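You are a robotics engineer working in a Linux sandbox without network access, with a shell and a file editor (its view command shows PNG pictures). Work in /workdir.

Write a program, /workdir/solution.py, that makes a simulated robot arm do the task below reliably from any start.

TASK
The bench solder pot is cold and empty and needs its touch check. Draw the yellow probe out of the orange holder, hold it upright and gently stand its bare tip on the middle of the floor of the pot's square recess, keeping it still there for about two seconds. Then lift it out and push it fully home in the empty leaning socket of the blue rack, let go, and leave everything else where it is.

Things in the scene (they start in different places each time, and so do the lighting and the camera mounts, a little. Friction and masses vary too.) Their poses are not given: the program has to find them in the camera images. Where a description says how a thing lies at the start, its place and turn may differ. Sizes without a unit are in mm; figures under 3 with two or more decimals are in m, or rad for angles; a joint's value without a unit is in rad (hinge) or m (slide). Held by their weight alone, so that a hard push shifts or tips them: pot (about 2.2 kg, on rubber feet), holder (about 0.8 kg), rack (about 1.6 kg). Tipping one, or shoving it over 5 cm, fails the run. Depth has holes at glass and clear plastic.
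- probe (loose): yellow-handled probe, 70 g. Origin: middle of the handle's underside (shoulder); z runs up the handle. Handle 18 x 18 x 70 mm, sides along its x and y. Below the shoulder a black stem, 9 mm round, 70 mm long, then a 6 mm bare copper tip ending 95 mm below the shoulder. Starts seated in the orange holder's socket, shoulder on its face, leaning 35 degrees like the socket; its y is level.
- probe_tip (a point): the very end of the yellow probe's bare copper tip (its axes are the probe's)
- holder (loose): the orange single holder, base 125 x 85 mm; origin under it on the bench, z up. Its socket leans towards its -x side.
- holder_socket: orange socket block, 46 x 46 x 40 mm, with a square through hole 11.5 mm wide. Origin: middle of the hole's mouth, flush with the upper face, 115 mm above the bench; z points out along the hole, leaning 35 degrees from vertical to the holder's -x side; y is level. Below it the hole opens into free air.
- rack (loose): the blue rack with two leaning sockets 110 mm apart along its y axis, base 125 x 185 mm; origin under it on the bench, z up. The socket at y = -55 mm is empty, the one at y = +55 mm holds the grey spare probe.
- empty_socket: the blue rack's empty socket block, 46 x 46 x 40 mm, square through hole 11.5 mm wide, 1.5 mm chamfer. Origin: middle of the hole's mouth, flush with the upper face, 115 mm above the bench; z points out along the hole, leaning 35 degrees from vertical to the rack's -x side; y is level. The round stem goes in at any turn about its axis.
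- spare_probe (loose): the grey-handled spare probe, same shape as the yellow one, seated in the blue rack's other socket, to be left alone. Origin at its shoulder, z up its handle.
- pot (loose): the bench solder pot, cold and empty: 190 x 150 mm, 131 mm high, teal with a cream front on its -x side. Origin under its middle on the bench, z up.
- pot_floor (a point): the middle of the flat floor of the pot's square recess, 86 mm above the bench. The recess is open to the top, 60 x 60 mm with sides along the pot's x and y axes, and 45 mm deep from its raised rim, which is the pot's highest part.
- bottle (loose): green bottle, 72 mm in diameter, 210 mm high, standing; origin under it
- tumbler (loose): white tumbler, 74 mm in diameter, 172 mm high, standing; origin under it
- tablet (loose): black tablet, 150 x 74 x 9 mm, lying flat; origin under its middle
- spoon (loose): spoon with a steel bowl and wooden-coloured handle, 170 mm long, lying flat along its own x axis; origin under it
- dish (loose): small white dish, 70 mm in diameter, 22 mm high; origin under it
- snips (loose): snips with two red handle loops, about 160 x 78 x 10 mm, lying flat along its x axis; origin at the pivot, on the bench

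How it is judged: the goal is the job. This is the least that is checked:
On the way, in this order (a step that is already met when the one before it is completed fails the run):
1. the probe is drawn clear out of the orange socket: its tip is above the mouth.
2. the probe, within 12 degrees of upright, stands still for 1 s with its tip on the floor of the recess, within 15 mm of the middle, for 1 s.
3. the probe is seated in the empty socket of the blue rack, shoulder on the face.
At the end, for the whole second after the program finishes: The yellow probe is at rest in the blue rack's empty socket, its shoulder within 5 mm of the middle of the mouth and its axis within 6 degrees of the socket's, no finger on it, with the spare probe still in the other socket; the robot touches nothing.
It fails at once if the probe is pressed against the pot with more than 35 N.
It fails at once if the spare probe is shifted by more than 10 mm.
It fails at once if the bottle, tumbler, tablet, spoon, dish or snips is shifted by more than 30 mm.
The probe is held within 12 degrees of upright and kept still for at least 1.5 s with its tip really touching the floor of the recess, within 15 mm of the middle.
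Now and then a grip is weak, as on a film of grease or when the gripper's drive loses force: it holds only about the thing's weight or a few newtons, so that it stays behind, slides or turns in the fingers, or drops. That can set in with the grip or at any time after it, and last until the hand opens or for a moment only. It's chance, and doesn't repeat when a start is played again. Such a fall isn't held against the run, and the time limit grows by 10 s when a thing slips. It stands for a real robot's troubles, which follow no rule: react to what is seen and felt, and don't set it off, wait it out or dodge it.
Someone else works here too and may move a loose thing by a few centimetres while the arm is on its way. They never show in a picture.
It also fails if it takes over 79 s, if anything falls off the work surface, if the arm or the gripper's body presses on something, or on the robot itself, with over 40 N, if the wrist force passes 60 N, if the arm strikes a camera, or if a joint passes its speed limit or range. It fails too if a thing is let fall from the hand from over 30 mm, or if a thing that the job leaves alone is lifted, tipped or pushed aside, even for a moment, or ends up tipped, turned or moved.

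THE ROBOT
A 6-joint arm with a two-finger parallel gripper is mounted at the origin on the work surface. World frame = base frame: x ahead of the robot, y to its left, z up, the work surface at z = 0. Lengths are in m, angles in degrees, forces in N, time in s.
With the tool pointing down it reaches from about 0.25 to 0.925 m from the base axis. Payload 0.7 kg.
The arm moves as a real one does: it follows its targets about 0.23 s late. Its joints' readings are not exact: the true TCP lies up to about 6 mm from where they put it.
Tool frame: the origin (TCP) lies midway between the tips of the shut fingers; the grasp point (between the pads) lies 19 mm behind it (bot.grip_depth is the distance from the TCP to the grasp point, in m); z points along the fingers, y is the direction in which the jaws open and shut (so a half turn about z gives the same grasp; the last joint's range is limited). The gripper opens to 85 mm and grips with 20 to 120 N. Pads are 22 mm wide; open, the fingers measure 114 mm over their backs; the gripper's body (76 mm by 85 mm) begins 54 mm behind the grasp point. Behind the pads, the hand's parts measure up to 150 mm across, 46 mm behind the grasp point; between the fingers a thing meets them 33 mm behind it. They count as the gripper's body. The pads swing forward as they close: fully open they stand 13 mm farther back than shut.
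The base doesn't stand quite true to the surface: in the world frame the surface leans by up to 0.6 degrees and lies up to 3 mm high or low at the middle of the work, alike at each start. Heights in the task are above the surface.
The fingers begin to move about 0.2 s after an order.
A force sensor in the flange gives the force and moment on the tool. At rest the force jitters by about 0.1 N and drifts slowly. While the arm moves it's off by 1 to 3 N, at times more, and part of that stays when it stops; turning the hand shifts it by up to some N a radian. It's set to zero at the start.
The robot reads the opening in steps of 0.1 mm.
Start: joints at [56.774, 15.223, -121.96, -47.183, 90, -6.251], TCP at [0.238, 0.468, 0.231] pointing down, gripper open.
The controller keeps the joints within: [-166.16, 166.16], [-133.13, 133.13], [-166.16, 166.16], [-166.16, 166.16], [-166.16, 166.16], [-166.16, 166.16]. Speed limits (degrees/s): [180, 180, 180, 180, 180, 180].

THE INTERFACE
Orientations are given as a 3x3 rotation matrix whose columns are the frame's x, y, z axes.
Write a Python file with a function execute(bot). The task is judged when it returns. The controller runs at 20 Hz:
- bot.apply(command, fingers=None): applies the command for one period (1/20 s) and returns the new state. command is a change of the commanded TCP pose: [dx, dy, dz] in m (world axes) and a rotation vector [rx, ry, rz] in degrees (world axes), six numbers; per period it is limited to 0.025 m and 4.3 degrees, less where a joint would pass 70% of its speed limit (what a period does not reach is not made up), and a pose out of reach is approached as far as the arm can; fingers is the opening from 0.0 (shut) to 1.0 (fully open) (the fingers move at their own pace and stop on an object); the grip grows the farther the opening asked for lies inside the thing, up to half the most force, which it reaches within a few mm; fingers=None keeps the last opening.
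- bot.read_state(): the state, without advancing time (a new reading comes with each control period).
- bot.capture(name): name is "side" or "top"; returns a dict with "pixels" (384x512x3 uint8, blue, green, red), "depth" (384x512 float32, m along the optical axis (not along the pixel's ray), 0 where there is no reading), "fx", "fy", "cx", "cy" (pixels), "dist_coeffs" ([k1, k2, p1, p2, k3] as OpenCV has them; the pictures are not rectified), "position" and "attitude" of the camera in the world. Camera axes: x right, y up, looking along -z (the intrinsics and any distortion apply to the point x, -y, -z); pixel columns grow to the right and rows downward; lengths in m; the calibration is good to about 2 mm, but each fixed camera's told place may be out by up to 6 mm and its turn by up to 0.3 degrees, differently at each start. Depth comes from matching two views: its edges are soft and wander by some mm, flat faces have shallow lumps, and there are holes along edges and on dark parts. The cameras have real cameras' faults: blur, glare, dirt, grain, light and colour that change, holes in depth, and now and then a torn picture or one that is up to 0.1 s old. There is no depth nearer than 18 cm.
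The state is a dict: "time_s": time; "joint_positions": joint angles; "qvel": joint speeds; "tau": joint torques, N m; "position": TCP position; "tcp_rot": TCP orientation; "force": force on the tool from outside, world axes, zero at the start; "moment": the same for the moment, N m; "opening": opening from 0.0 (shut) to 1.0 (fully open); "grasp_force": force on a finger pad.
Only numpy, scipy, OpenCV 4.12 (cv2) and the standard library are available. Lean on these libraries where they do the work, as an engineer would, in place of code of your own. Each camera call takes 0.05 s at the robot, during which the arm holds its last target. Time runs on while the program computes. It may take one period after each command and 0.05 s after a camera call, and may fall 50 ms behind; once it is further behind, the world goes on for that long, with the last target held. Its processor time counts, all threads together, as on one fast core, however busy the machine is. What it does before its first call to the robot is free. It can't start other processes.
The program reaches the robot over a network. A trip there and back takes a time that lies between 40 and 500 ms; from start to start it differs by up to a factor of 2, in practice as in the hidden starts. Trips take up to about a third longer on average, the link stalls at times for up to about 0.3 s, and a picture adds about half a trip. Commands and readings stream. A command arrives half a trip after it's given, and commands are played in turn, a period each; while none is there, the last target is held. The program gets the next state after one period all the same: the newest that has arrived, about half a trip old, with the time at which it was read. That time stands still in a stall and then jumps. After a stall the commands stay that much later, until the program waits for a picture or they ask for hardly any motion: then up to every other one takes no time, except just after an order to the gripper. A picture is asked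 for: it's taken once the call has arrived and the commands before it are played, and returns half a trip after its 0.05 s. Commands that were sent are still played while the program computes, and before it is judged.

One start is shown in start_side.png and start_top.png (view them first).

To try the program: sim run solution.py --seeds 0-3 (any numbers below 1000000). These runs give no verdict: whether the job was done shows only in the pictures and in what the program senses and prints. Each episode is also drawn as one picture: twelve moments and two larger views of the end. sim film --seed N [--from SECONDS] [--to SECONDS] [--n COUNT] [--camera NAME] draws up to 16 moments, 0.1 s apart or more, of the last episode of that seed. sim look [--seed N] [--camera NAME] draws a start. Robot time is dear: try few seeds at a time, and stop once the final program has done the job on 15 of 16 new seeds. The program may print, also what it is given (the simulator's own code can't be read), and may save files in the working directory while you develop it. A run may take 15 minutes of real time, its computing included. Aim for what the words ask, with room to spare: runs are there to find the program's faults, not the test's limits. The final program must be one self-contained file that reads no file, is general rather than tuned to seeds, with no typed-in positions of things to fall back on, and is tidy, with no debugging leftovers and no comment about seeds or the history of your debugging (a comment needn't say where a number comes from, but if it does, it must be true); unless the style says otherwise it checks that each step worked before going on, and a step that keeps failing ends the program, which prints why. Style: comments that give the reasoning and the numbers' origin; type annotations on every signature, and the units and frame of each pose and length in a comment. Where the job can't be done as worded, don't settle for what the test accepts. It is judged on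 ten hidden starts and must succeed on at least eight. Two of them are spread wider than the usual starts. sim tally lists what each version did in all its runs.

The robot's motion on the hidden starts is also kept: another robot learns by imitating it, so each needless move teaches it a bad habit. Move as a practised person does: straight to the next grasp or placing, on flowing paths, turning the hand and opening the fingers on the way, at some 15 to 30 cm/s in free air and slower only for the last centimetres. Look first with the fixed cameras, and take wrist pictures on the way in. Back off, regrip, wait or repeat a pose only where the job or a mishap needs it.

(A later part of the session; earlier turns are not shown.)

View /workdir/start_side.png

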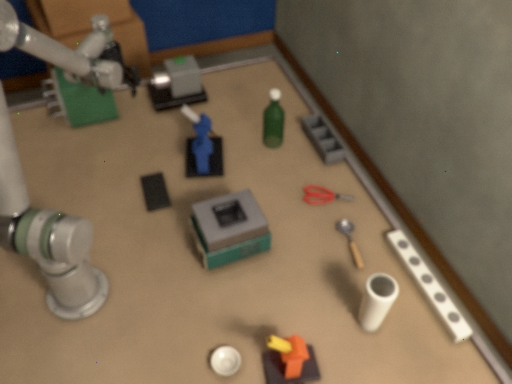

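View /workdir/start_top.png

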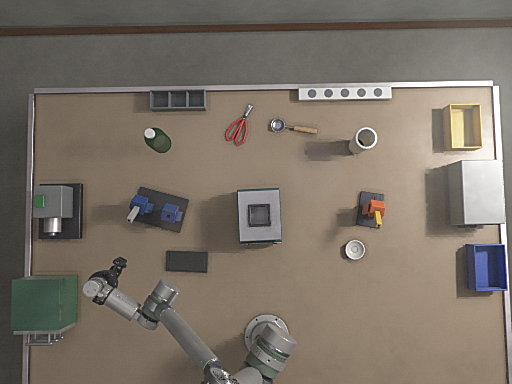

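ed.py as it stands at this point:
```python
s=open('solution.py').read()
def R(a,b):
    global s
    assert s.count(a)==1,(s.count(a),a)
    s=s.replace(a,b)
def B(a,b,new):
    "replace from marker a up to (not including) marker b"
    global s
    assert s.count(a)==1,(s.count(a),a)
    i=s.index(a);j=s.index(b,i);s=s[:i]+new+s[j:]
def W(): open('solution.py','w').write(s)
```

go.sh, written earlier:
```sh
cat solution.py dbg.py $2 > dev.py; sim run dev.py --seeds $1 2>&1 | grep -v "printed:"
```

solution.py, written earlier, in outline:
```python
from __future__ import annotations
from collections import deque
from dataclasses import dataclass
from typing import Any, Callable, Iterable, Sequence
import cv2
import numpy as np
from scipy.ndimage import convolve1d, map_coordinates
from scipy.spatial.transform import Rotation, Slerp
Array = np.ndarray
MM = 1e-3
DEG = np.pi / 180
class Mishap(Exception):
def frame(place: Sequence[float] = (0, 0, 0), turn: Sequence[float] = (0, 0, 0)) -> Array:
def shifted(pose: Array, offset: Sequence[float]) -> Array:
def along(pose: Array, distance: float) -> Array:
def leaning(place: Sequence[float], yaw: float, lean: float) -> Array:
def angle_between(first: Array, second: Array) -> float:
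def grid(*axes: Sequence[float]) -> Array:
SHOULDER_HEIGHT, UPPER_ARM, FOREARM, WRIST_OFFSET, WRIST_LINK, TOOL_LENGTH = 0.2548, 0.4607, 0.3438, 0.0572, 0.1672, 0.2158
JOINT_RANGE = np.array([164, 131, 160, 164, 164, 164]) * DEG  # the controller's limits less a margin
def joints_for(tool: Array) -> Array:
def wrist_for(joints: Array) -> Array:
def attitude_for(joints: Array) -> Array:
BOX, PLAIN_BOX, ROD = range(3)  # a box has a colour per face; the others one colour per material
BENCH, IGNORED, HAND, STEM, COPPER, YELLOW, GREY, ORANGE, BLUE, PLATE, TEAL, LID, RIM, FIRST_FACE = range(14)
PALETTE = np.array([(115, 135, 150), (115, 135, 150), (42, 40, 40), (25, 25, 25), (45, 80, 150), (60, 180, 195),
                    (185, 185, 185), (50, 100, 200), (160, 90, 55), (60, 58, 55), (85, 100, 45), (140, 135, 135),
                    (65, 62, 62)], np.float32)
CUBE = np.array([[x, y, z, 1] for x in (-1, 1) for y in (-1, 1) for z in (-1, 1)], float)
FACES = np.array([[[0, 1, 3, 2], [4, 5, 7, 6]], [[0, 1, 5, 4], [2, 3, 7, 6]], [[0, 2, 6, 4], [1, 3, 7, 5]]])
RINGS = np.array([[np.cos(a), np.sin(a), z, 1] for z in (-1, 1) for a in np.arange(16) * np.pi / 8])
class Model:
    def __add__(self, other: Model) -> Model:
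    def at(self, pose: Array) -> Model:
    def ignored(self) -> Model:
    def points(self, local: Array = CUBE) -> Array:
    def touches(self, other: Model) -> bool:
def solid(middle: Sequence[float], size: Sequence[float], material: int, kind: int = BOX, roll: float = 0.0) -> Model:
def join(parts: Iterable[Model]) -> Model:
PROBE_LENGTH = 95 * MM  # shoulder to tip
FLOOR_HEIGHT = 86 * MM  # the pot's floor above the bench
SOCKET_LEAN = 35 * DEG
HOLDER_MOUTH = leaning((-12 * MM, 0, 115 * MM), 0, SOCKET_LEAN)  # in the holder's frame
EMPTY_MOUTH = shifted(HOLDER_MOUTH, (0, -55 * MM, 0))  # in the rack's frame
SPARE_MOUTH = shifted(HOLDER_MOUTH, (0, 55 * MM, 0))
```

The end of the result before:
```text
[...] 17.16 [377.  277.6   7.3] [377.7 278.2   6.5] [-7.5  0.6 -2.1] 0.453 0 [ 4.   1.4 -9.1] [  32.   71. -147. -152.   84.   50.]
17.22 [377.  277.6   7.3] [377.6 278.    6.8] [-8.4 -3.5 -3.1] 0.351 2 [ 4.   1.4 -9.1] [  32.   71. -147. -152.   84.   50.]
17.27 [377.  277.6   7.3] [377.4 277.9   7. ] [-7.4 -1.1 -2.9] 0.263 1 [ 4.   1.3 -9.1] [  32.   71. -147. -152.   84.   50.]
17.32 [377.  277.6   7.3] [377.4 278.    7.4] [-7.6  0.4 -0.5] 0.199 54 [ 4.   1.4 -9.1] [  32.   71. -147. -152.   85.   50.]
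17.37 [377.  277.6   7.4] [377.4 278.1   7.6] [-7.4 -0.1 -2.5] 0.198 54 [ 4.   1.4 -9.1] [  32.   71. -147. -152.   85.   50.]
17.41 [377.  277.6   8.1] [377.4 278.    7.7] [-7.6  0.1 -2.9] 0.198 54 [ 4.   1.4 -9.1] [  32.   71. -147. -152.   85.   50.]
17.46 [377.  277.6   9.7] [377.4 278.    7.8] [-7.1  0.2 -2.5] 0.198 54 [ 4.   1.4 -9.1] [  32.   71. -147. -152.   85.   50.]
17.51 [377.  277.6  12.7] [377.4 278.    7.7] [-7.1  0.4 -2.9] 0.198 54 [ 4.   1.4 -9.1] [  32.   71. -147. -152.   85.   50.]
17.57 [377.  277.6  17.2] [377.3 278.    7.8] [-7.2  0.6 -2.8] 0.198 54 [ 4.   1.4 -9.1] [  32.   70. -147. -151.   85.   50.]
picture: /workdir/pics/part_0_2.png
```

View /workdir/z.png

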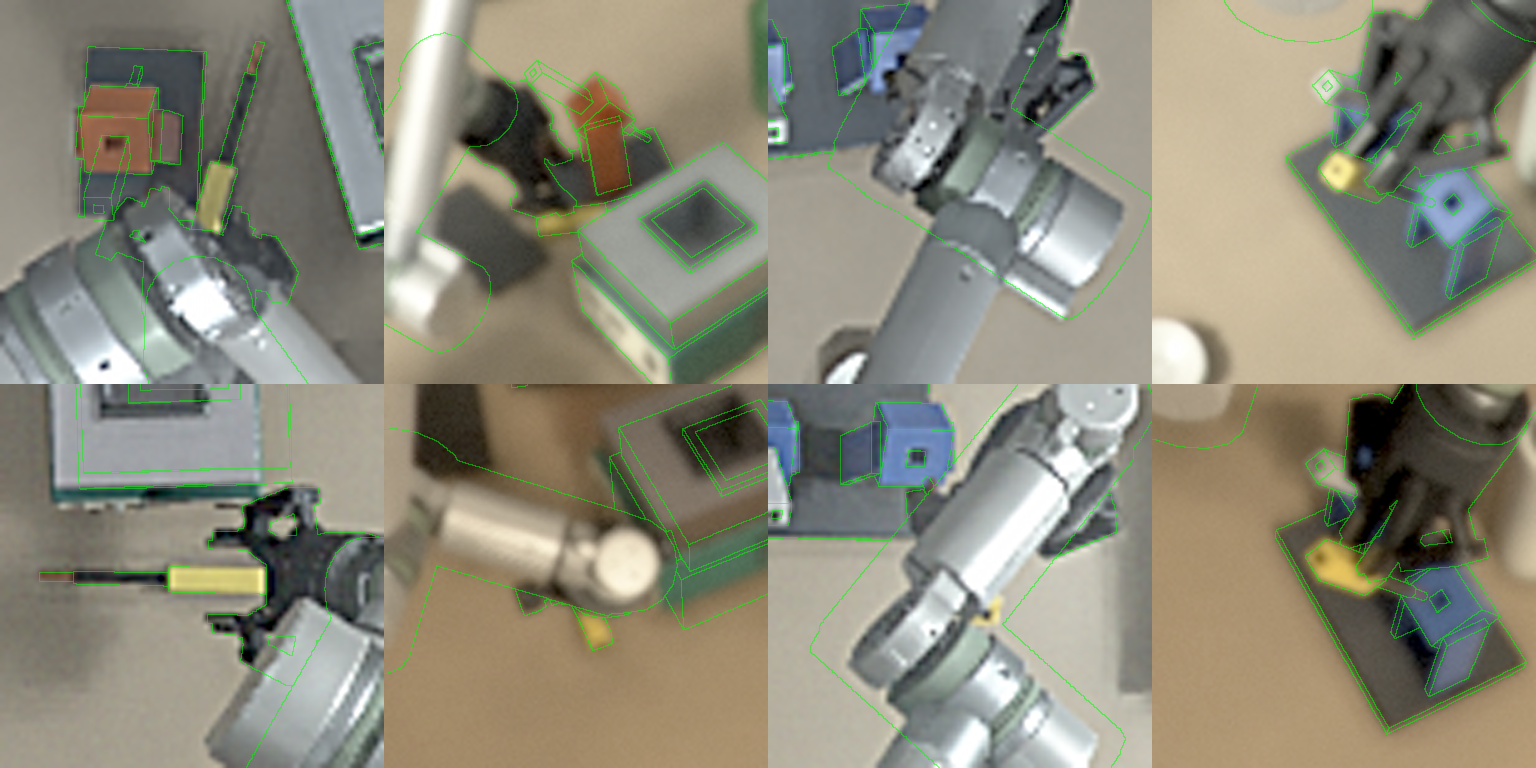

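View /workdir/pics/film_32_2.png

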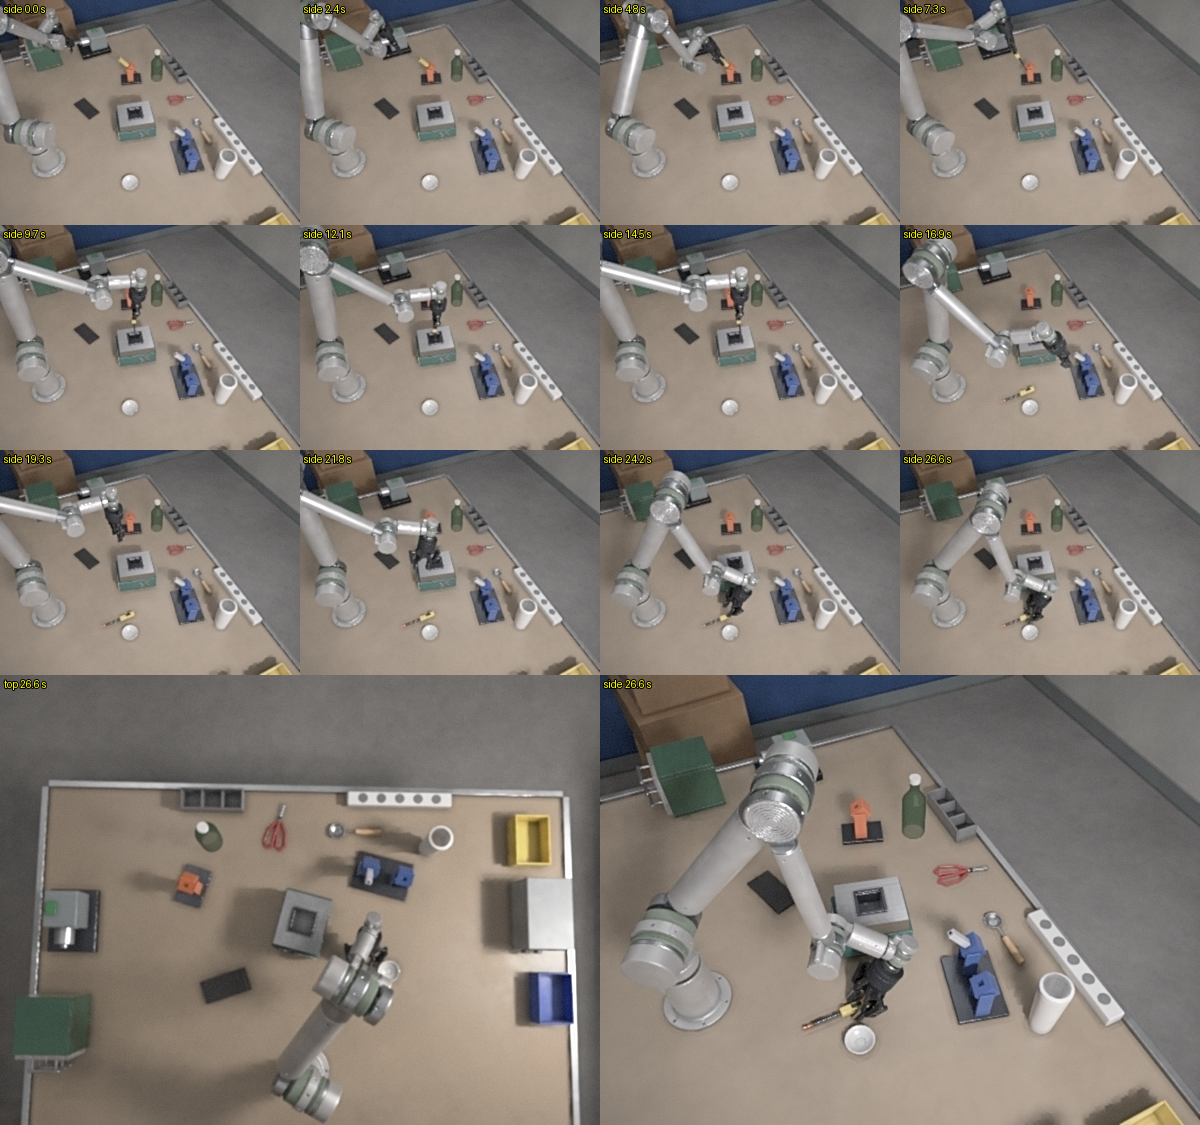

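```bash
cd /workdir; python3 - <<'E'
from ed import *
B("    def take_loose","    def shut_on",'''    def take_loose(self, probe: Array) -> None:
        """Grasp a dropped probe, with the hand slanted towards its handle's end so that it can be stood up again."""
        arm, up = self.arm, np.array([0.0, 0.0, 1.0])
        lean = angle_between(probe[:3, 2], up)
        # The hand's tilt from upright, and where it grips the handle, the most convenient first.
        for height, tilt, flipped in grid(np.array([32, 52, 15]) * MM, np.array([35, 20, 45, 5, -10]) * DEG, (0, 1)):
            tool = probe @ np.linalg.inv(self.grip_for(max(lean - tilt, 10 * DEG), height, bool(flipped)))
            # The pads' lower corners go down to the level of the handle's underside, and no further.
            corner = tool[2, 3] - 11 * MM * abs(tool[2, 0])
            if lean > 70 * DEG:
                tool = shifted(tool, (along(probe, height)[2, 3] - 9 * MM - corner) * up)
            stops = [shifted(tool, rise * up) for rise in (0.12, 0.06, 0.035, 0.015)]
            if (self.usable((shifted(stop, -self.offset) for stop in stops + [tool]), 158 * DEG)
                    and not any(hand_model(NARROW).at(stop).touches(self.scenery()) for stop in stops)):
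                break
        else:
            raise Mishap("the dropped probe lies where the hand cannot get at it")
        self.travel([(shifted(stops[0], -self.offset), CRUISE), (shifted(stops[1], -self.offset), NEAR)], NARROW)
        self.measure_hand(self.pot.views(arm.pictures()), self.scenery() + PROBE.at(probe))
        goal = shifted(tool, -self.offset)
        self.note_exit(up, max(0.1, 0.17 - along(probe, -PROBE_LENGTH)[2, 3]), goal)
        if arm.feel_in(goal, up, PICK_SPEEDS, PICK_FORCES, -1 * MM)[0] > 0:
            # The fingertips met the bench; they need room to swing forward as they shut.
            arm.follow([(shifted(arm.measured(), 2 * MM * up), NEAR)])
        self.shut_on(probe)

''')
R("    # ---- looking\n",'''    def scenery(self) -> Model:
        """The three stations in the world, the holder without its probe."""
        return self.pot.placed() + self.rack.placed() + EMPTY_HOLDER.at(self.holder.pose())

    # ---- looking
''')
R("RACK = (solid","EMPTY_HOLDER = solid((0, 0, 6), (125, 85, 12), PLATE) + socket_model(HOLDER_MOUTH, ORANGE, None)\nRACK = (solid")
R("GRIP_HEIGHT = 45","NARROW = 0.45  # 38 mm, for a probe that lies among other things\nGRIP_HEIGHT = 45")
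R("PICK_SPEEDS = np.array([(16 * MM, 0.012), (40 * MM, 0.12)])\nPICK_FORCES = np.array([(20 * MM, 2.5), (24 * MM, 4.0)])",
  "PICK_SPEEDS = np.array([(5 * MM, 0.004), (25 * MM, 0.025), (45 * MM, 0.1)])  # fingers on the bench give 20 N/mm\nPICK_FORCES = np.array([(20 * MM, 2.0), (24 * MM, 3.0)])")
R("(4 * MM, 0.006), (30","(4 * MM, 0.005), (30")
R("""            elif fresh or wanted > 0.03:  # no creeping blind while the link stalls
""","""            elif wanted > 0.015 or (fresh and reached - left < 0.6 * wanted + 1.5 * MM):
                # Near a contact the target never runs far ahead of what has been felt, as it would in a stall.
""")
B("        for again in (False, True):\n            if again:","    def stand_aside",'''        for aside in (False, True):
            if aside:
                self.stand_aside()
            shots = self.arm.pictures()
            for station in self.stations:
                with suppress(Mishap):  # hidden by the arm: it is taken to be where it was
                    station.track(shots, self.robot_model())
            for station, mouth in ((self.holder, HOLDER_MOUTH), (self.rack, EMPTY_MOUTH)):
                if self.yellow_share(station.views(shots), station.pose() @ mouth @ SEATED) > 0.6:
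                    if station is self.rack and self.touched:
                        return False
                    self.take_from_socket(station, mouth)
                    return True
            probe = find_loose_probe(self.pot.views(shots), self.robot_model(), self.scenery())
            # A probe that the arm half hides is placed badly, so the arm makes way first.
            if probe is not None and (aside or self.in_clear_view(self.pot.views(shots)[0], probe)):
                self.take_loose(probe)
                return True
        raise Mishap("the probe is nowhere to be seen")

    def in_clear_view(self, top: View, probe: Array) -> bool:
        """Whether the top camera's depth shows nothing over a probe at this pose."""
        line = probe[:3, 3] + np.outer(np.linspace(-0.11, 0.085, 20), probe[:3, 2])
        heights = np.where(top.shot["depth"] > 0, top.cloud()[..., 2], 0)
        return bool(top.sample(heights, line).max() < 0.2)

''')
R("from dataclasses","from contextlib import suppress\nfrom dataclasses")
B("    def shows_probe","    # ---- travelling",'''    def yellow_share(self, views: list[View], pose: Array) -> float:
        """How much of the handle of a probe at this pose is seen yellow, in the better view."""
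        return float(probe_evidence(views, pose[None, :3, 3], pose[None, :3, 2], self.robot_model())[1][0])

''')
R("if not self.shows_probe(views, probe):","if self.yellow_share(views, probe) < 0.4:")
B("        goal, axis = self.command_for(seat), seat","    def run",'''        axis = seat[:3, 2]
        self.note_exit(axis, rise, self.command_for(seat))
        # A first miss calls for a new look; after that the hole is felt for on a grid that its chamfer spans.
        for aside in NEIGHBOURS if self.missed else NEIGHBOURS[:1]:
            goal = self.command_for(seat @ frame((*aside, 0)))
            if aside.any():
                arm.follow([(shifted(arm.target, 6 * MM * axis), NEAR), (shifted(goal, (PROBE_LENGTH + 6 * MM) * axis), 0.04)])
            left, _ = arm.feel_in(goal, axis, SEAT_SPEEDS, SEAT_FORCES, 16 * MM)
            if left < 80 * MM:
                break
        if not -np.inf < left < 7 * MM:
            self.missed = True
            raise Mishap("the probe stuck short of home" if left > 0 else "the socket's face was not felt")
        self.let_go()
        self.note_exit(axis, HOVER, arm.target)
        arm.follow(self.way_out())
        # The hand may still hide much of the handle.
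        if self.yellow_share(self.rack.views(arm.pictures()), self.rack.pose() @ EMPTY_MOUTH @ SEATED) < 0.3:
            raise Mishap("the probe is not seen in the rack")

''')
R("self.tried = self.touched = False","self.tried = self.touched = self.missed = False")
R("ATTEMPTS = 7\n","ATTEMPTS = 7\nNEIGHBOURS = 6 * MM * np.array([(0, 0), (1, 0), (-1, 0), (0, 1), (0, -1), (1, -1), (1, 1), (-1, 1), (-1, -1)])  # socket frame\n")
W()
E
bash go.sh 10-19 | grep -vE "coarse|fit |slip \[|drawn"
```

```text
seed 10: ran (26.6 s, 1.0 s of it while the program computed)
  peaks (forces smoothed over 0.04 s; joint_speed as a share of its limit): {'wrist_N': 7.25, 'joint_speed': 0.46}
    5.5 hand [-2.7  0.8  0.2]  scores [1.03, 0.58, 0.49, 0.69, 0.69] 0.04
    10.9 hand [-0.  -0.4  1.6] ('grip -10.1', array([ 0.6,  0.1, 46.2])) scores [0.42, 0.42] 0.14
       aside -1.3 0.01
    13.8 feel left -0.5 lateral [0.4 0.  0. ]
       aside 1.4 0.01
       gain -1.6553497 [ 1.5  0.6  1.1 -3.9]
    18.9 hand [-0.1  0.8  6.1] ('grip -10.5', array([ 1.7,  0.7, 45.3])) scores [0.66, 0.66] 0.25
    23.4 feel left 2.0 lateral [1.  0.2 0.7]
    Done: the pot's floor was touched and the probe is home in the rack.
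    log 941_360 min q3 -157 weak [(7.1167, 24)] 1
seed 11: ran (27.4 s, 0.93 s of it while the program computed)
  peaks (forces smoothed over 0.04 s; joint_speed as a share of its limit): {'wrist_N': 7.51, 'joint_speed': 0.39}
    5.4 hand [-7.9 -2.4 -1.1]  scores [0.74, 0.42, 0.57, 0.62, 0.62] 0.06
       gain 0.0632782 [ 0.7  0.   1.1 -0.9]
    10.8 hand [-6.2 -2.3  1. ] ('grip -9.4', array([ 0.2,  0.1, 46. ])) scores [0.51, 0.51] 0.20
       aside -0.8 0.01
    13.8 feel left -0.5 lateral [0.5 0.3 0. ]
       aside -0.9 0.01
    19.5 hand [-6.5 -1.2  2.6] ('grip -9.6', array([ 2. , -0. , 43.9])) scores [0.72, 0.72] 0.14
    24.1 feel left 1.3 lateral [0.5 0.2 0.4]
    Done: the pot's floor was touched and the probe is home in the rack.
    log 643_376 min q3 -158 weak [] 0
seed 12: ran (25.39 s, 1.12 s of it while the program computed)
  peaks (forces smoothed over 0.04 s; joint_speed as a share of its limit): {'wrist_N': 10.11, 'joint_speed': 0.38}
    3.6 hand [4.  5.2 0.5]  scores [1.06, 0.76, 0.61, 0.91, 0.91] 0.04
       gain 5.4368668 [-4.4  0.   4.5  1.1]
    9.2 hand [3.  3.5 1.7] ('grip -11.0', array([ 5.6,  0. , 49.3])) scores [0.61, 0.61] 0.21
       aside -0.4 0.01
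    12.0 feel left -0.6 lateral [ 0.3 -0.1  0. ]
       aside 0.6 0.01
       gain -0.74864197 [-1.3  0.7 -4.6  0.6]
    17.4 hand [0.  4.8 0.8] ('grip -11.7', array([ 6.6,  0.8, 47.5])) scores [0.74, 0.74] 0.32
    22.1 feel left 1.5 lateral [ 1.1 -0.5  0.8]
    Done: the pot's floor was touched and the probe is home in the rack.
    log 769_522 min q3 -142 weak [] 0
seed 13: ran (25.81 s, 0.82 s of it while the program computed)
  peaks (forces smoothed over 0.04 s; joint_speed as a share of its limit): {'wrist_N': 9.15, 'joint_speed': 0.46}; upsets: ['pot was moved 32 mm at 10.8 s']
    4.8 hand [4.5 1.2 2.6]  scores [0.83, 0.51, 0.6, 0.69, 0.69] 0.04
    10.1 hand [6.6 0.5 3.5] ('grip -10.1', array([-0.6,  0. , 44.9])) scores [0.52, 0.53] 0.13
       aside -0.3 0.00
    12.8 feel left -0.3 lateral [0.4 0.  0. ]
       aside -2.1 0.01
    17.9 hand [6.  2.2 6.9] ('grip -10.8', array([ 1.5,  0.1, 43.6])) scores [0.77, 0.76] 0.13
    22.4 feel left 3.1 lateral [0.8 0.  0.5]
    Done: the pot's floor was touched and the probe is home in the rack.
    log 916_429 min q3 -154 weak [] 0
seed 14: ran (25.98 s, 1.14 s of it while the program computed)
  peaks (forces smoothed over 0.04 s; joint_speed as a share of its limit): {'wrist_N': 15.48, 'joint_speed': 0.41}
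    3.7 hand [-1.6  5.3  0.9]  scores [0.95, 0.88, 0.39, 0.95, 0.95] 0.04
    9.2 hand [-1.1  4.4  0.7] ('grip -15.2', array([ 0.6,  0. , 46.3])) scores [0.42, 0.41] 0.14
       aside -1.6 0.01
    11.9 feel left -0.5 lateral [ 0.3 -0.7  0. ]
       aside -0.4 0.01
       gain -0.3397522 [-4.   0.8 -2.7  1.9]
    18.1 hand [-2.3  2.2  1.8] ('grip -16.2', array([ 3.2,  1. , 44.3])) scores [0.55, 0.55] 0.41
    22.6 feel left 5.9 lateral [ 0.5 -0.4  0.3]
    Done: the pot's floor was touched and the probe is home in the rack.
    log 885_452 min q3 -151 weak [] 0
seed 15: ran (26.57 s, 1.06 s of it while the program computed)
  peaks (forces smoothed over 0.04 s; joint_speed as a share of its limit): {'wrist_N': 12.94, 'joint_speed': 0.38}
    4.9 hand [-2.   2.5  2.4]  scores [1.11, 0.6, 0.69, 0.83, 0.83] 0.05
    10.8 hand [0.1 2.3 2. ] ('grip -15.2', array([ 1.1, -0.1, 44.8])) scores [0.45, 0.45] 0.14
       aside -2.4 0.01
    13.8 feel left -1.3 lateral [-0.3  0.1  0. ]
       aside 1.3 0.01
       gain 5.2859497 [ 0.1 -0.6 -6.   0. ]
    19.1 hand [-1.   3.3  2.5] ('grip -15.2', array([-0.6, -0.7, 38.2])) scores [0.91, 0.91] 0.34
    23.4 feel left 5.0 lateral [0.8 0.2 0.5]
    Done: the pot's floor was touched and the probe is home in the rack.
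    log 647_496 min q3 -151 weak [] 0
seed 16: ran (24.87 s, 1.26 s of it while the program computed)
  peaks (forces smoothed over 0.04 s; joint_speed as a share of its limit): {'wrist_N': 8.95, 'joint_speed': 0.4}
    3.1 hand [-2.2 -6.2  3.2]  scores [0.94, 0.83, 0.66, 0.97, 0.97] 0.04
       gain -0.6416168 [-3.2  0.1  2.4  1.5]
    9.0 hand [-2.8 -6.9  1.6] ('grip -9.8', array([ 1.5,  0. , 46.5])) scores [0.58, 0.58] 0.22
       aside -2.5 0.01
    11.8 feel left 0.2 lateral [-0.  0.  0.]
       aside 0.0 0.01
       gain -0.4647522 [-3.4  1.  -5.2  2. ]
    17.0 hand [-4.6 -7.9 -0.3] ('grip -11.2', array([ 3.6,  1.2, 43.6])) scores [0.8, 0.8] 0.43
    21.7 feel left 3.1 lateral [ 0.7 -0.5  0.4]
    Done: the pot's floor was touched and the probe is home in the rack.
    log 682_230 min q3 -143 weak [] 0
seed 17: ran (26.28 s, 1.15 s of it while the program computed)
  peaks (forces smoothed over 0.04 s; joint_speed as a share of its limit): {'wrist_N': 9.34, 'joint_speed': 0.38}
    5.3 hand [-8.7  5.5 -0.4]  scores [0.83, 0.59, 0.81, 0.73, 0.73] 0.06
       gain 0.43603516 [-2.1  0.   0.9  0.4]
    10.5 hand [-7.3  5.4  3.5] ('grip -9.6', array([ 1.6,  0. , 46. ])) scores [0.42, 0.42] 0.23
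       aside 0.4 0.01
    12.8 feel left 2.7 lateral [0.6 0.2 0. ]
       aside 1.3 0.01
       gain 6.2927856 [-1.2  0.2 -3.7  0.8]
    18.3 hand [-5.8  5.4  3. ] ('grip -10.4', array([ 2.1,  0.2, 44. ])) scores [0.97, 0.97] 0.32
    23.0 feel left 1.3 lateral [ 1.2 -0.1  0.8]
    Done: the pot's floor was touched and the probe is home in the rack.
    log 953_573 min q3 -152 weak [(7.0333, 23)] 1
seed 18: ran (27.02 s, 1.01 s of it while the program computed)
  peaks (forces smoothed over 0.04 s; joint_speed as a share of its limit): {'wrist_N': 8.23, 'joint_speed': 0.45}; upsets: ['pot was moved 35 mm at 13.1 s']
    5.2 hand [-0.4  3.7  0.8]  scores [0.84, 0.63, 0.77, 0.79, 0.79] 0.05
       gain 5.6931076 [-4.2  0.  -1.3  0.7]
    10.9 hand [2.5 1.1 1.9] ('grip -10.6', array([ 4.5,  0.1, 43.6])) scores [0.5, 0.5] 0.20
       aside -2.2 0.01
    13.7 feel left -0.4 lateral [0.3 0.1 0. ]
       aside -0.6 0.01
       gain -3.7863464 [ 2.2 -0.  -2.8  0.9]
    18.9 hand [2.  2.6 2.1] ('grip -11.4', array([ 2.7, -0.2, 42.9])) scores [0.87, 0.87] 0.22
    23.8 feel left -1.0 lateral [1.2 0.3 0.8]
    Done: the pot's floor was touched and the probe is home in the rack.
    log 780_283 min q3 -156 weak [] 0
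seed 19: ran (26.53 s, 0.83 s of it while the program computed)
  peaks (forces smoothed over 0.04 s; joint_speed as a share of its limit): {'wrist_N': 9.43, 'joint_speed': 0.45}
    5.3 hand [4.3 5.8 0.3]  scores [0.8, 0.53, 0.67, 0.7, 0.7] 0.04
    10.3 hand [5.  5.4 2.9] ('grip -9.8', array([ 0.9,  0.1, 46. ])) scores [0.53, 0.53] 0.12
       aside 0.3 0.01
    13.0 feel left 1.1 lateral [ 0.3 -0.1  0. ]
       aside 0.7 0.01
    18.3 hand [4.1 5.3 3.5] ('grip -9.7', array([ 1.3,  0.1, 45.7])) scores [0.77, 0.77] 0.16
    23.1 feel left 0.5 lateral [ 0.6 -0.2  0.4]
    Done: the pot's floor was touched and the probe is home in the rack.
    log 909_380 min q3 -155 weak [] 0
10 run
```

```bash
cd /workdir; sim film --seed 18 --from 12.4 --to 14.6 --n 4 --camera side; cat > lat.py <<'E'
import sys,pickle,numpy as np,glob,os
np.set_printoptions(precision=1,suppress=True,linewidth=200)
from solution import *
for f in sorted(glob.glob('data/r[0-9]*.pkl'),key=os.path.getmtime)[-int(sys.argv[1]):]:
    L=pickle.load(open(f,'rb'));S=[s for c,s in L['steps']]
    k=max(i for i,s in enumerate(S) if s['grasp_force']>40);G=L['shots'][-1][3];R=S[k]['tcp_rot']@G[:3,:3]
    i0=k
    while i0>0 and (S[i0]['position']-S[k]['position'])@R[:,2]<.112:i0-=1
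    d=np.array([(s['position']-S[k]['position'])@R for s in S[i0:k]])*1e3;F=np.array([s['force']@R for s in S[i0:k]]);F-=np.median(F[d[:,2]>97],0)
    print(f[6:13],*[(F[m].mean(0),d[m,:2].mean(0)) for a,b in((75,92),(55,68),(10,40)) for m in [(d[:,2]>a)&(d[:,2]<b)]],'max',abs(F[d[:,2]>6]).max(0).round(1))
E
python3 lat.py 10 | sed 's/array//g'
```

View /workdir/pics/part_0_18.png

```text
picture: /workdir/pics/part_1_18.png
941_360 (([-0.1, -0.1,  0.1]), ([-0.8, -0.1])) (([-0.1, -0.3,  0. ]), ([-0.9, -0.1])) (([-0.2, -0. , -0.2]), ([-1.2, -0.1])) max [0.5 0.6 0.8]
916_429 (([-0.1,  0.2,  0.3]), ([-1.3, -0.2])) (([-0.2, -0.1,  0.1]), ([-1.5, -0.3])) (([-0.2, -0.6,  0.1]), ([-1.7, -0.4])) max [0.5 0.9 0.9]
769_522 (([-0.1,  0.2,  0.1]), ([-1.3,  0.4])) (([-0.1,  0.6,  0.2]), ([-1.4,  0.6])) (([-0.9,  0.5,  0.5]), ([-1.9,  0.6])) max [1.7 1.3 0.8]
643_376 (([-0. ,  0.2,  0.2]), ([-1.4, -0.9])) (([ 0.1,  0.1, -0.1]), ([-0.8, -0.4])) (([-0.1,  0.2, -0. ]), ([-1. , -0.5])) max [0.8 0.8 0.7]
885_452 (([0.1, 0.3, 0.3]), ([-1. ,  0.7])) (([1.6, 0.3, 0.5]), ([-0.8,  0.7])) (([1.5, 0.3, 0.5]), ([-1.1,  1. ])) max [2.2 0.8 1.4]
647_496 (([-0. , -0.1,  0.1]), ([-1.2, -0.2])) (([ 0.3, -0.3,  0.2]), ([-1.6, -0.5])) (([2.2, 0.1, 0.7]), ([-1.9, -0.8])) max [3.7 0.8 1.4]
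953_573 (([ 0.1, -0. ,  0.2]), ([-1.5, -0.3])) (([ 2.6, -0.2,  0.6]), ([-2.1, -1.1])) (([ 0.4, -1.3,  0.5]), ([-1.9, -0.7])) max [3.4 2.2 1.1]
682_230 (([-0. ,  0.2,  0.1]), ([-1. ,  0.6])) (([0.2, 0.2, 0.1]), ([-1.1,  0.6])) (([-0. ,  0.1, -0.1]), ([-1.3,  0.7])) max [0.5 0.8 0.7]
780_283 (([-0.2, -0. , -0. ]), ([-1. , -0.2])) (([-0.3,  0. , -0.1]), ([-1.1, -0.3])) (([-0.4,  0.2,  0.1]), ([-1.6, -0.3])) max [1.3 0.9 0.6]
909_380 (([-0. , -0.1, -0.1]), ([-1. , -0.1])) (([-0.1, -0.6,  0. ]), ([-1. , -0.1])) (([ 0. , -0.4, -0.4]), ([-1.4, -0.1])) max [0.7 0.9 0.9]
```

```text
The path /workdir/pics/part_0_18.png does not exist. Please provide a valid path.
```

View /workdir/pics/part_1_18.png

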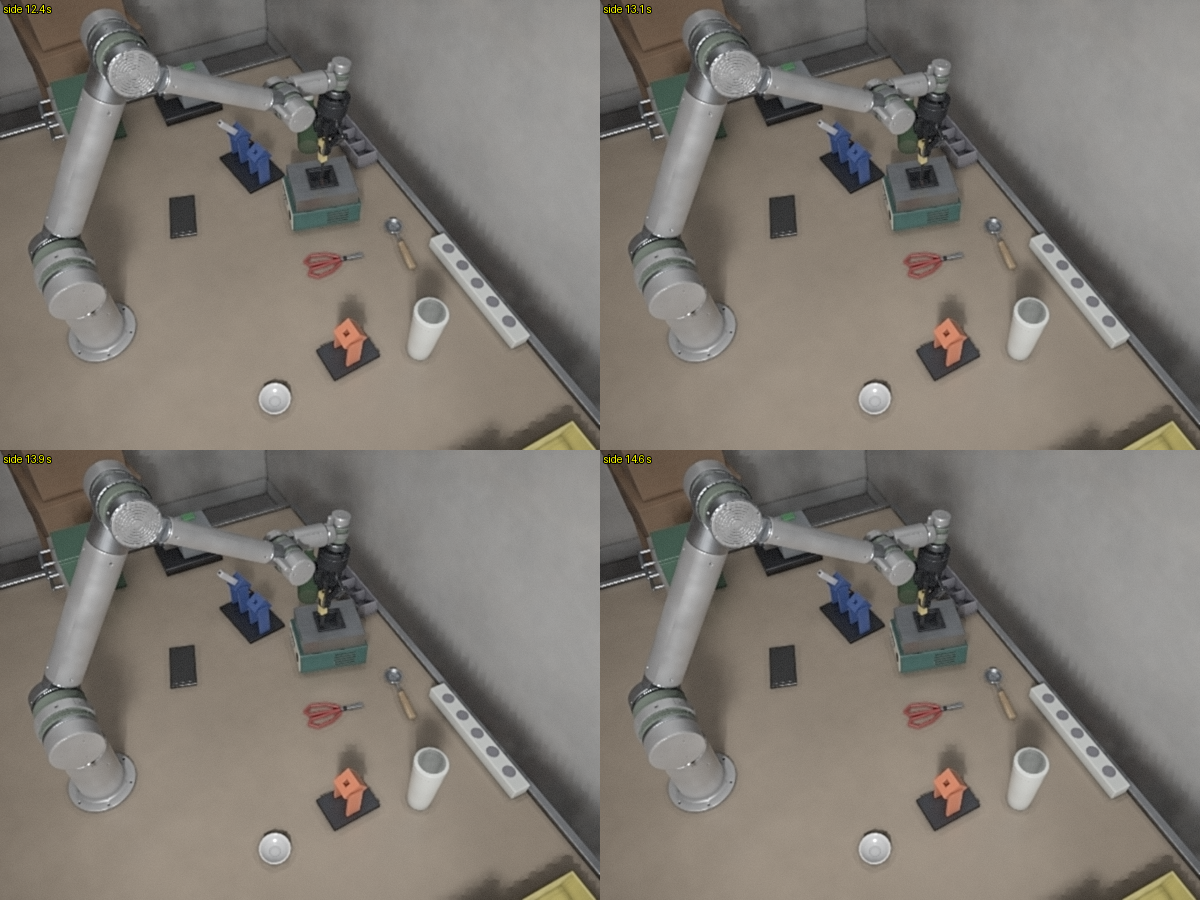

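```bash
cd /workdir; python3 - <<'E'
from ed import *
B("        goal, aside = self.command_for(seat), self.handle_aside","    def handle_aside",'''        aside = self.handle_aside(views[1])
        for _ in range(3):
            goal = self.command_for(seat)
            self.note_exit(up, rise + 0.01, goal)
            left, zero = arm.feel_in(goal, up, TOUCH_SPEEDS, TOUCH_FORCES, 15 * MM)
            if abs(left) > 16 * MM:
                raise Mishap("the tip did not meet the pot's floor where it should be")
            centred = self.dwell(zero, aside)
            # The floor tells more exactly than the pictures how far the tip sticks out.
            self.grip = along(self.grip, -0.7 * left)
            if centred:
                self.touched = True
                return
            seat = seat_of()  # the pot was moved: hop across its floor to the middle
            arm.follow([(shifted(arm.target, 15 * MM * up), 0.08), (self.command_for(along(seat, 18 * MM)), 0.08)])
        raise Mishap("the pot keeps moving")

    def dwell(self, zero: float, aside: float) -> bool:
        """Keep still with a light load on the tip; False if the tip turns out not to be in the middle.

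        zero (N, the vertical force) and aside (m, from handle_aside) are the readings in free air.
        """
        arm = self.arm

        def load_over(seconds: float) -> float:
            readings = []
            for _ in range(max(round(seconds / PERIOD), 4)):
                arm.step(arm.target)
                readings.append(arm.state["force"][2] - zero)
            return float(np.mean(readings[-4:]))

        def centred() -> bool:
            shots, probe = arm.pictures(), self.tool() @ self.grip
            self.pot.track(shots, self.robot_model() + PROBE.at(probe))
            # In the recess the black stem does not show, but a turn of 10 degrees moves the shoulder by 6 mm.
            if abs(self.handle_aside(self.pot.views(shots)[1]) - aside) > 6 * MM:
                raise Mishap("the probe has turned in the fingers")
            return bool(np.hypot(*(along(probe, -PROBE_LENGTH)[:2, 3] - self.pot.spot[:2])) < 6 * MM)

        for attempt in range(5):
            load = load_over(0.6 if attempt else 0.3)  # a correction takes half a second to show
            # A weak grip cannot press much harder than the probe weighs (0.7 N), so later less will do.
            if (1.5 if attempt < 2 else 0.6) < load < 12:
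                until = arm.state["time_s"] + DWELL - 0.2
                for spare in (0.8, 0.0):  # one look early, and one late
                    if not centred():
                        return False
                    load = min(load, load_over(until - spare - arm.state["time_s"]))
                if load > 0.5:
                    return True
            arm.step(shifted(arm.target, (0, 0, (load - np.clip(load, 3.5, 9)) / STIFFNESS)))
        raise Mishap("the tip does not stay on the pot's floor")

''')
R("""fingers: float | None = None, pivot: Array | None = None) -> None:
        \"\"\"One flowing move through the legs. pivot (m, tool frame) is the point that travels in straight lines.\"\"\"""",
"""fingers: float | None = None, pivot: Array | None = None, bump: float = BUMP) -> None:
        \"\"\"One flowing move through the legs, cut short by a sudden force of more than bump (N).

        pivot (m, tool frame) is the point that travels in straight lines.
        \"\"\"""")
B("""        for tick, pose in enumerate(path):""","""    def pictures""",'''        releasing, self.pressing = 16 * self.pressing, False  # periods in which a contact may be letting go
        for tick, pose in enumerate(path):
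            self.step(pose, fingers)
            if np.linalg.norm(self.state["force"] - usual) > bump + 15 * (tick < releasing):
                for _ in range(3):
                    self.halt()
                self.pressing = True
                raise Mishap("bumped into something")
            # This follows the sensor's drift as the hand turns.
            usual += (0.3 if tick < releasing else 0.08) * (self.state["force"] - usual)

''')
R("        self.holding = False\n\n    def measured","        self.holding = self.pressing = False\n\n    def measured")
R("                resisted += fresh\n","                resisted, self.pressing = resisted + fresh, True\n")
R("(goal, 0.06)])","(goal, 0.06)], bump=5.0)")
R("""                legs.append((shifted(pose, place - pose[:3, :3] @ pivot), CRUISE))
""","""                pose = shifted(pose, place - pose[:3, :3] @ pivot)
                # Where the straight line passes close to the base, bow out so the elbow need not fold right up.
                outward = np.r_[place[:2] / np.hypot(*place[:2]), 0]
                bowed = (shifted(pose, bow * outward) for bow in (*np.arange(0, 0.2, 0.01), -0.03, -0.06))
                legs.append((next((one for one in bowed if self.usable([one], 152 * DEG)), pose), CRUISE))
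""")
R("STANDOFF = 30 * MM","STANDOFF = 22 * MM")
R("(self.command_for(along(seat, rise + 0.025)), CRUISE)","(self.command_for(along(seat, rise + 0.033)), CRUISE)")
R("(0, 0.08, rise + 0.025)","(0, 0.08, rise + 0.033)")
R("error[2, 3] > rise - 0.015","error[2, 3] > rise - 0.012")
R("        self.note_exit(axis, rise, self.command_for(seat))","        self.note_exit(axis, rise + 0.01, self.command_for(seat))")
R("""SEAT_SPEEDS = np.array([(2 * MM, 0.008), (20 * MM, 0.08), (48 * MM, 0.08), (62 * MM, 0.03), (82 * MM, 0.03),
                        (88 * MM, 0.012), (98 * MM, 0.012), (112 * MM, 0.08)])
SEAT_FORCES = np.array([(6 * MM, 5.0), (10 * MM, 8.0), (78 * MM, 8.0), (84 * MM, 3.0), (102 * MM, 3.0)])""",
"""SEAT_SPEEDS = np.array([(4 * MM, 0.008), (22 * MM, 0.08), (48 * MM, 0.08), (62 * MM, 0.03), (83 * MM, 0.03),
                        (89 * MM, 0.011), (99 * MM, 0.011), (113 * MM, 0.06)])
SEAT_FORCES = np.array([(8 * MM, 4.0), (12 * MM, 8.0), (78 * MM, 8.0), (84 * MM, 3.0), (103 * MM, 3.0)])""")
B("        if not -np.inf < left < 7 * MM:","        self.let_go()\n        self.note_exit(axis, HOVER",'''        if left > 12 * MM:
            self.missed = True
            raise Mishap("the probe stuck short of home")
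        # A weak grip slides along the seated handle without ever pressing firmly; then the pictures decide.
        if left == -np.inf and self.yellow_share(self.rack.views(arm.pictures()), seat) < 0.2:
            raise Mishap("the socket's face was not felt")
''')
R("SLIP_EVIDENCE = 1.5","SLIP_EVIDENCE = 2.0")
W()
E
bash go.sh 13 | grep -vE "coarse|slip \[|drawn"; bash go.sh 18 | grep -vE "coarse|slip \[|drawn";  bash go.sh 1-3 i1.py | grep -vE "coarse|fit |slip \[|gain"
```

```text
seed 13: ran (30.29 s, 1.27 s of it while the program computed)
  peaks (forces smoothed over 0.04 s; joint_speed as a share of its limit): {'wrist_N': 11.07, 'joint_speed': 0.44}; upsets: ['pot was moved 32 mm at 11.0 s']
    0.3 fit pot [648.3 -16.8  15.2] [-11.6  -0.6] 0.09
    0.3 fit holder [ 546.8 -293.6    0.7] [-9.9  0.7] 0.04
    0.3 fit rack [582.  237.4  -2.4] [-13.   -2.4] 0.07
    4.9 hand [4.5 1.2 2.2]  scores [0.83, 0.51, 0.6, 0.68, 0.68] 0.04
    10.3 hand [7.5 0.9 1.7] ('grip -9.7', array([ 0.3,  0. , 45.6])) scores [0.53, 0.53] 0.15
       aside -0.8 0.01
    13.0 feel left -0.3 lateral [0.2 0.4 0. ]
    13.8 fit pot [631.  -43.4  15.2] [-11.6  -0.6] 0.15
       aside -2.8 0.01
    17.1 feel left 0.1 lateral [-0.2 -0.5  0. ]
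       aside -0.2 0.01
       aside -0.4 0.01
    22.4 hand [5.9 1.8 7.3] ('grip -10.5', array([ 1.1,  0.2, 44.3])) scores [0.55, 0.05, 0.55, 0.54, 0.54, 0.54, 0.54, 0.77, 0.76] 0.18
    27.1 feel left 5.4 lateral [ 1.7 -0.1  1.2]
    Done: the pot's floor was touched and the probe is home in the rack.
    log 916_429 min q3 -153 weak [(6.7833, 31)] 3
1 run
seed 18: ran (32.41 s, 1.52 s of it while the program computed)
  peaks (forces smoothed over 0.04 s; joint_speed as a share of its limit): {'wrist_N': 8.81, 'joint_speed': 0.45}; upsets: ['pot was moved 35 mm at 13.8 s']
    0.3 fit pot [655.3 124.2 -14.7] [1.6 7.8] 0.07
    0.3 fit holder [ 504.6 -306.7    2.5] [0.6 4.3] 0.05
    0.3 fit rack [540.8 365.3   9.6] [-1.7  7.8] 0.07
    5.3 hand [-0.3  3.7  0.6]  scores [0.84, 0.63, 0.77, 0.79, 0.79] 0.06
       gain 1.2704163 [-4.1  0.  -1.6  0.7]
    11.2 hand [2.6 1.9 2. ] ('grip -9.5', array([ 2.3, -0.1, 45.3])) scores [0.5, 0.5] 0.30
       aside -2.6 0.01
    14.4 feel left -1.7 lateral [0.2 0.  0. ]
    15.0 fit pot [685.5 140.8 -14.7] [1.6 7.8] 0.14
       aside -1.1 0.01
    18.6 feel left -0.8 lateral [1.2 1.  0. ]
       aside -1.7 0.01
       aside -1.8 0.01
       gain 1.9754868 [ 0.2  0.2 -2.5  1.7]
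    24.0 hand [2.1 2.9 0.8] ('grip -10.7', array([ 1.7, -0.1, 42.5])) scores [0.48, 0.02, 0.48, 0.52, 0.51, 0.51, 0.51, 0.87, 0.87] 0.34
    29.2 feel left -1.2 lateral [ 0.6 -0.2  0.4]
    Done: the pot's floor was touched and the probe is home in the rack.
    log 780_283 min q3 -153 weak [] 0
1 run
seed 1: ran (47.1 s, 3.1 s of it while the program computed)
  peaks (forces smoothed over 0.04 s; joint_speed as a share of its limit): {'wrist_N': 12.76, 'joint_speed': 0.44}
    3.7 hand [-3.6  9.5  8.4]  scores [0.74, 0.63, 0.43, 0.7, 0.7] 0.05
    7.0 INJECT (0, 32, 0.3, 8)
    At 7.8 s: the probe has left the fingers.
    15.9 hand [-3.1 10.5  6.3]  scores [0.5, 0.5, 0.51, 0.51, 0.5, 0.5, 0.48, 0.48, 0.65, 0.65, 0.5, 0.5] 0.06
    19.5 feel left -inf lateral [-0.3  0.1  0. ]
    At 20.5 s: bumped into something.
    25.0 hand [-3.3 10.1  1.8] ('grip -56.9', array([10.5,  0.1, 55.7])) scores [0.44, 0.44] 0.39
    26.4 hand [-2.8 10.   0.1] ('grip -56.9', array([11.4, -0. , 55.2])) scores [0.45, 0.45] 0.26
       aside -0.1 0.01
    29.9 feel left -2.7 lateral [-0.3  1.   0. ]
       aside 0.5 0.01
       aside 0.6 0.01
    35.9 hand [-3.5 11.2  1.8] ('grip -55.7', array([11.8, -0.2, 52.5])) scores [0.47, 0.47, 0.47, 0.47, 0.5, 0.5] 0.30
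    40.7 feel left 2.1 lateral [0.9 1.8 0.6]
    At 42.5 s: the probe is not seen in the rack.
    Done: the pot's floor was touched and the probe is home in the rack.
    log 573_457 min q3 -145 weak [(7.775, 0)] 1
seed 2: ran (41.63 s, 2.08 s of it while the program computed)
  peaks (forces smoothed over 0.04 s; joint_speed as a share of its limit): {'wrist_N': 10.6, 'joint_speed': 0.38}
    3.6 hand [9.3 2.  3. ]  scores [0.86, 0.67, 0.76, 0.82, 0.82] 0.04
    9.0 hand [8.3 0.4 3.2] ('grip -8.5', array([ 0.6,  0.1, 47. ])) scores [0.58, 0.58] 0.27
       aside -1.4 0.01
    10.9 feel left 5.8 lateral [ 0.8 -0.2  0. ]
       aside -2.0 0.01
       aside -2.0 0.01
    14.3 INJECT (1, 25, 0.3, 8)
    At 15.1 s: the probe has left the fingers.
    23.9 hand [ 9.5 -0.1  0.6]  scores [0.59, 0.59, 0.59, 0.59, 0.65, 0.65, 0.73, 0.73, 0.87, 0.87, 0.63, 0.63, 0.7, 0.7, 0.87, 0.87] 0.04
    27.6 feel left -inf lateral [-0.2 -0.   0. ]
    33.2 hand [ 8.5 -1.3  0.1] ('grip -53.1', array([13. ,  0. , 32.4])) scores [0.82, 0.82] 0.38
    38.4 feel left 0.9 lateral [ 0.4 -0.2  0.3]
    Done: the pot's floor was touched and the probe is home in the rack.
    log 688_627 min q3 -152 weak [(15.0667, 0)] 8
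seed 3: ran (17.37 s, 3.48 s of it while the program computed)
  peaks (forces smoothed over 0.04 s; joint_speed as a share of its limit): {'wrist_N': 2.87, 'joint_speed': 0.41}; upsets: ['pot was moved 25 mm at 8.2 s']
    3.6 hand [ 2.  -3.6  2.9]  scores [1.07, 0.76, 0.74, 0.9, 0.9] 0.03
    7.0 INJECT (0, 34, 0.3, 8)
    At 7.8 s: the probe has left the fingers.
    At 12.1 s: the dropped probe lies where the hand cannot get at it.
    At 12.8 s: the dropped probe lies where the hand cannot get at it.
    At 13.5 s: the dropped probe lies where the hand cannot get at it.
    At 14.2 s: the dropped probe lies where the hand cannot get at it.
    At 14.9 s: the dropped probe lies where the hand cannot get at it.
    At 15.6 s: the dropped probe lies where the hand cannot get at it.
    Giving up after 7 mishaps; the last one is named above.
    log 818_459 min q3 -143 weak [(7.7583, 0)] 2
seed 1 drawn, picture: /workdir/pics/film_47_1.png
seed 2 drawn, picture: /workdir/pics/film_47_2.png
seed 3 drawn, picture: /workdir/pics/film_47_3.png
3 run
```

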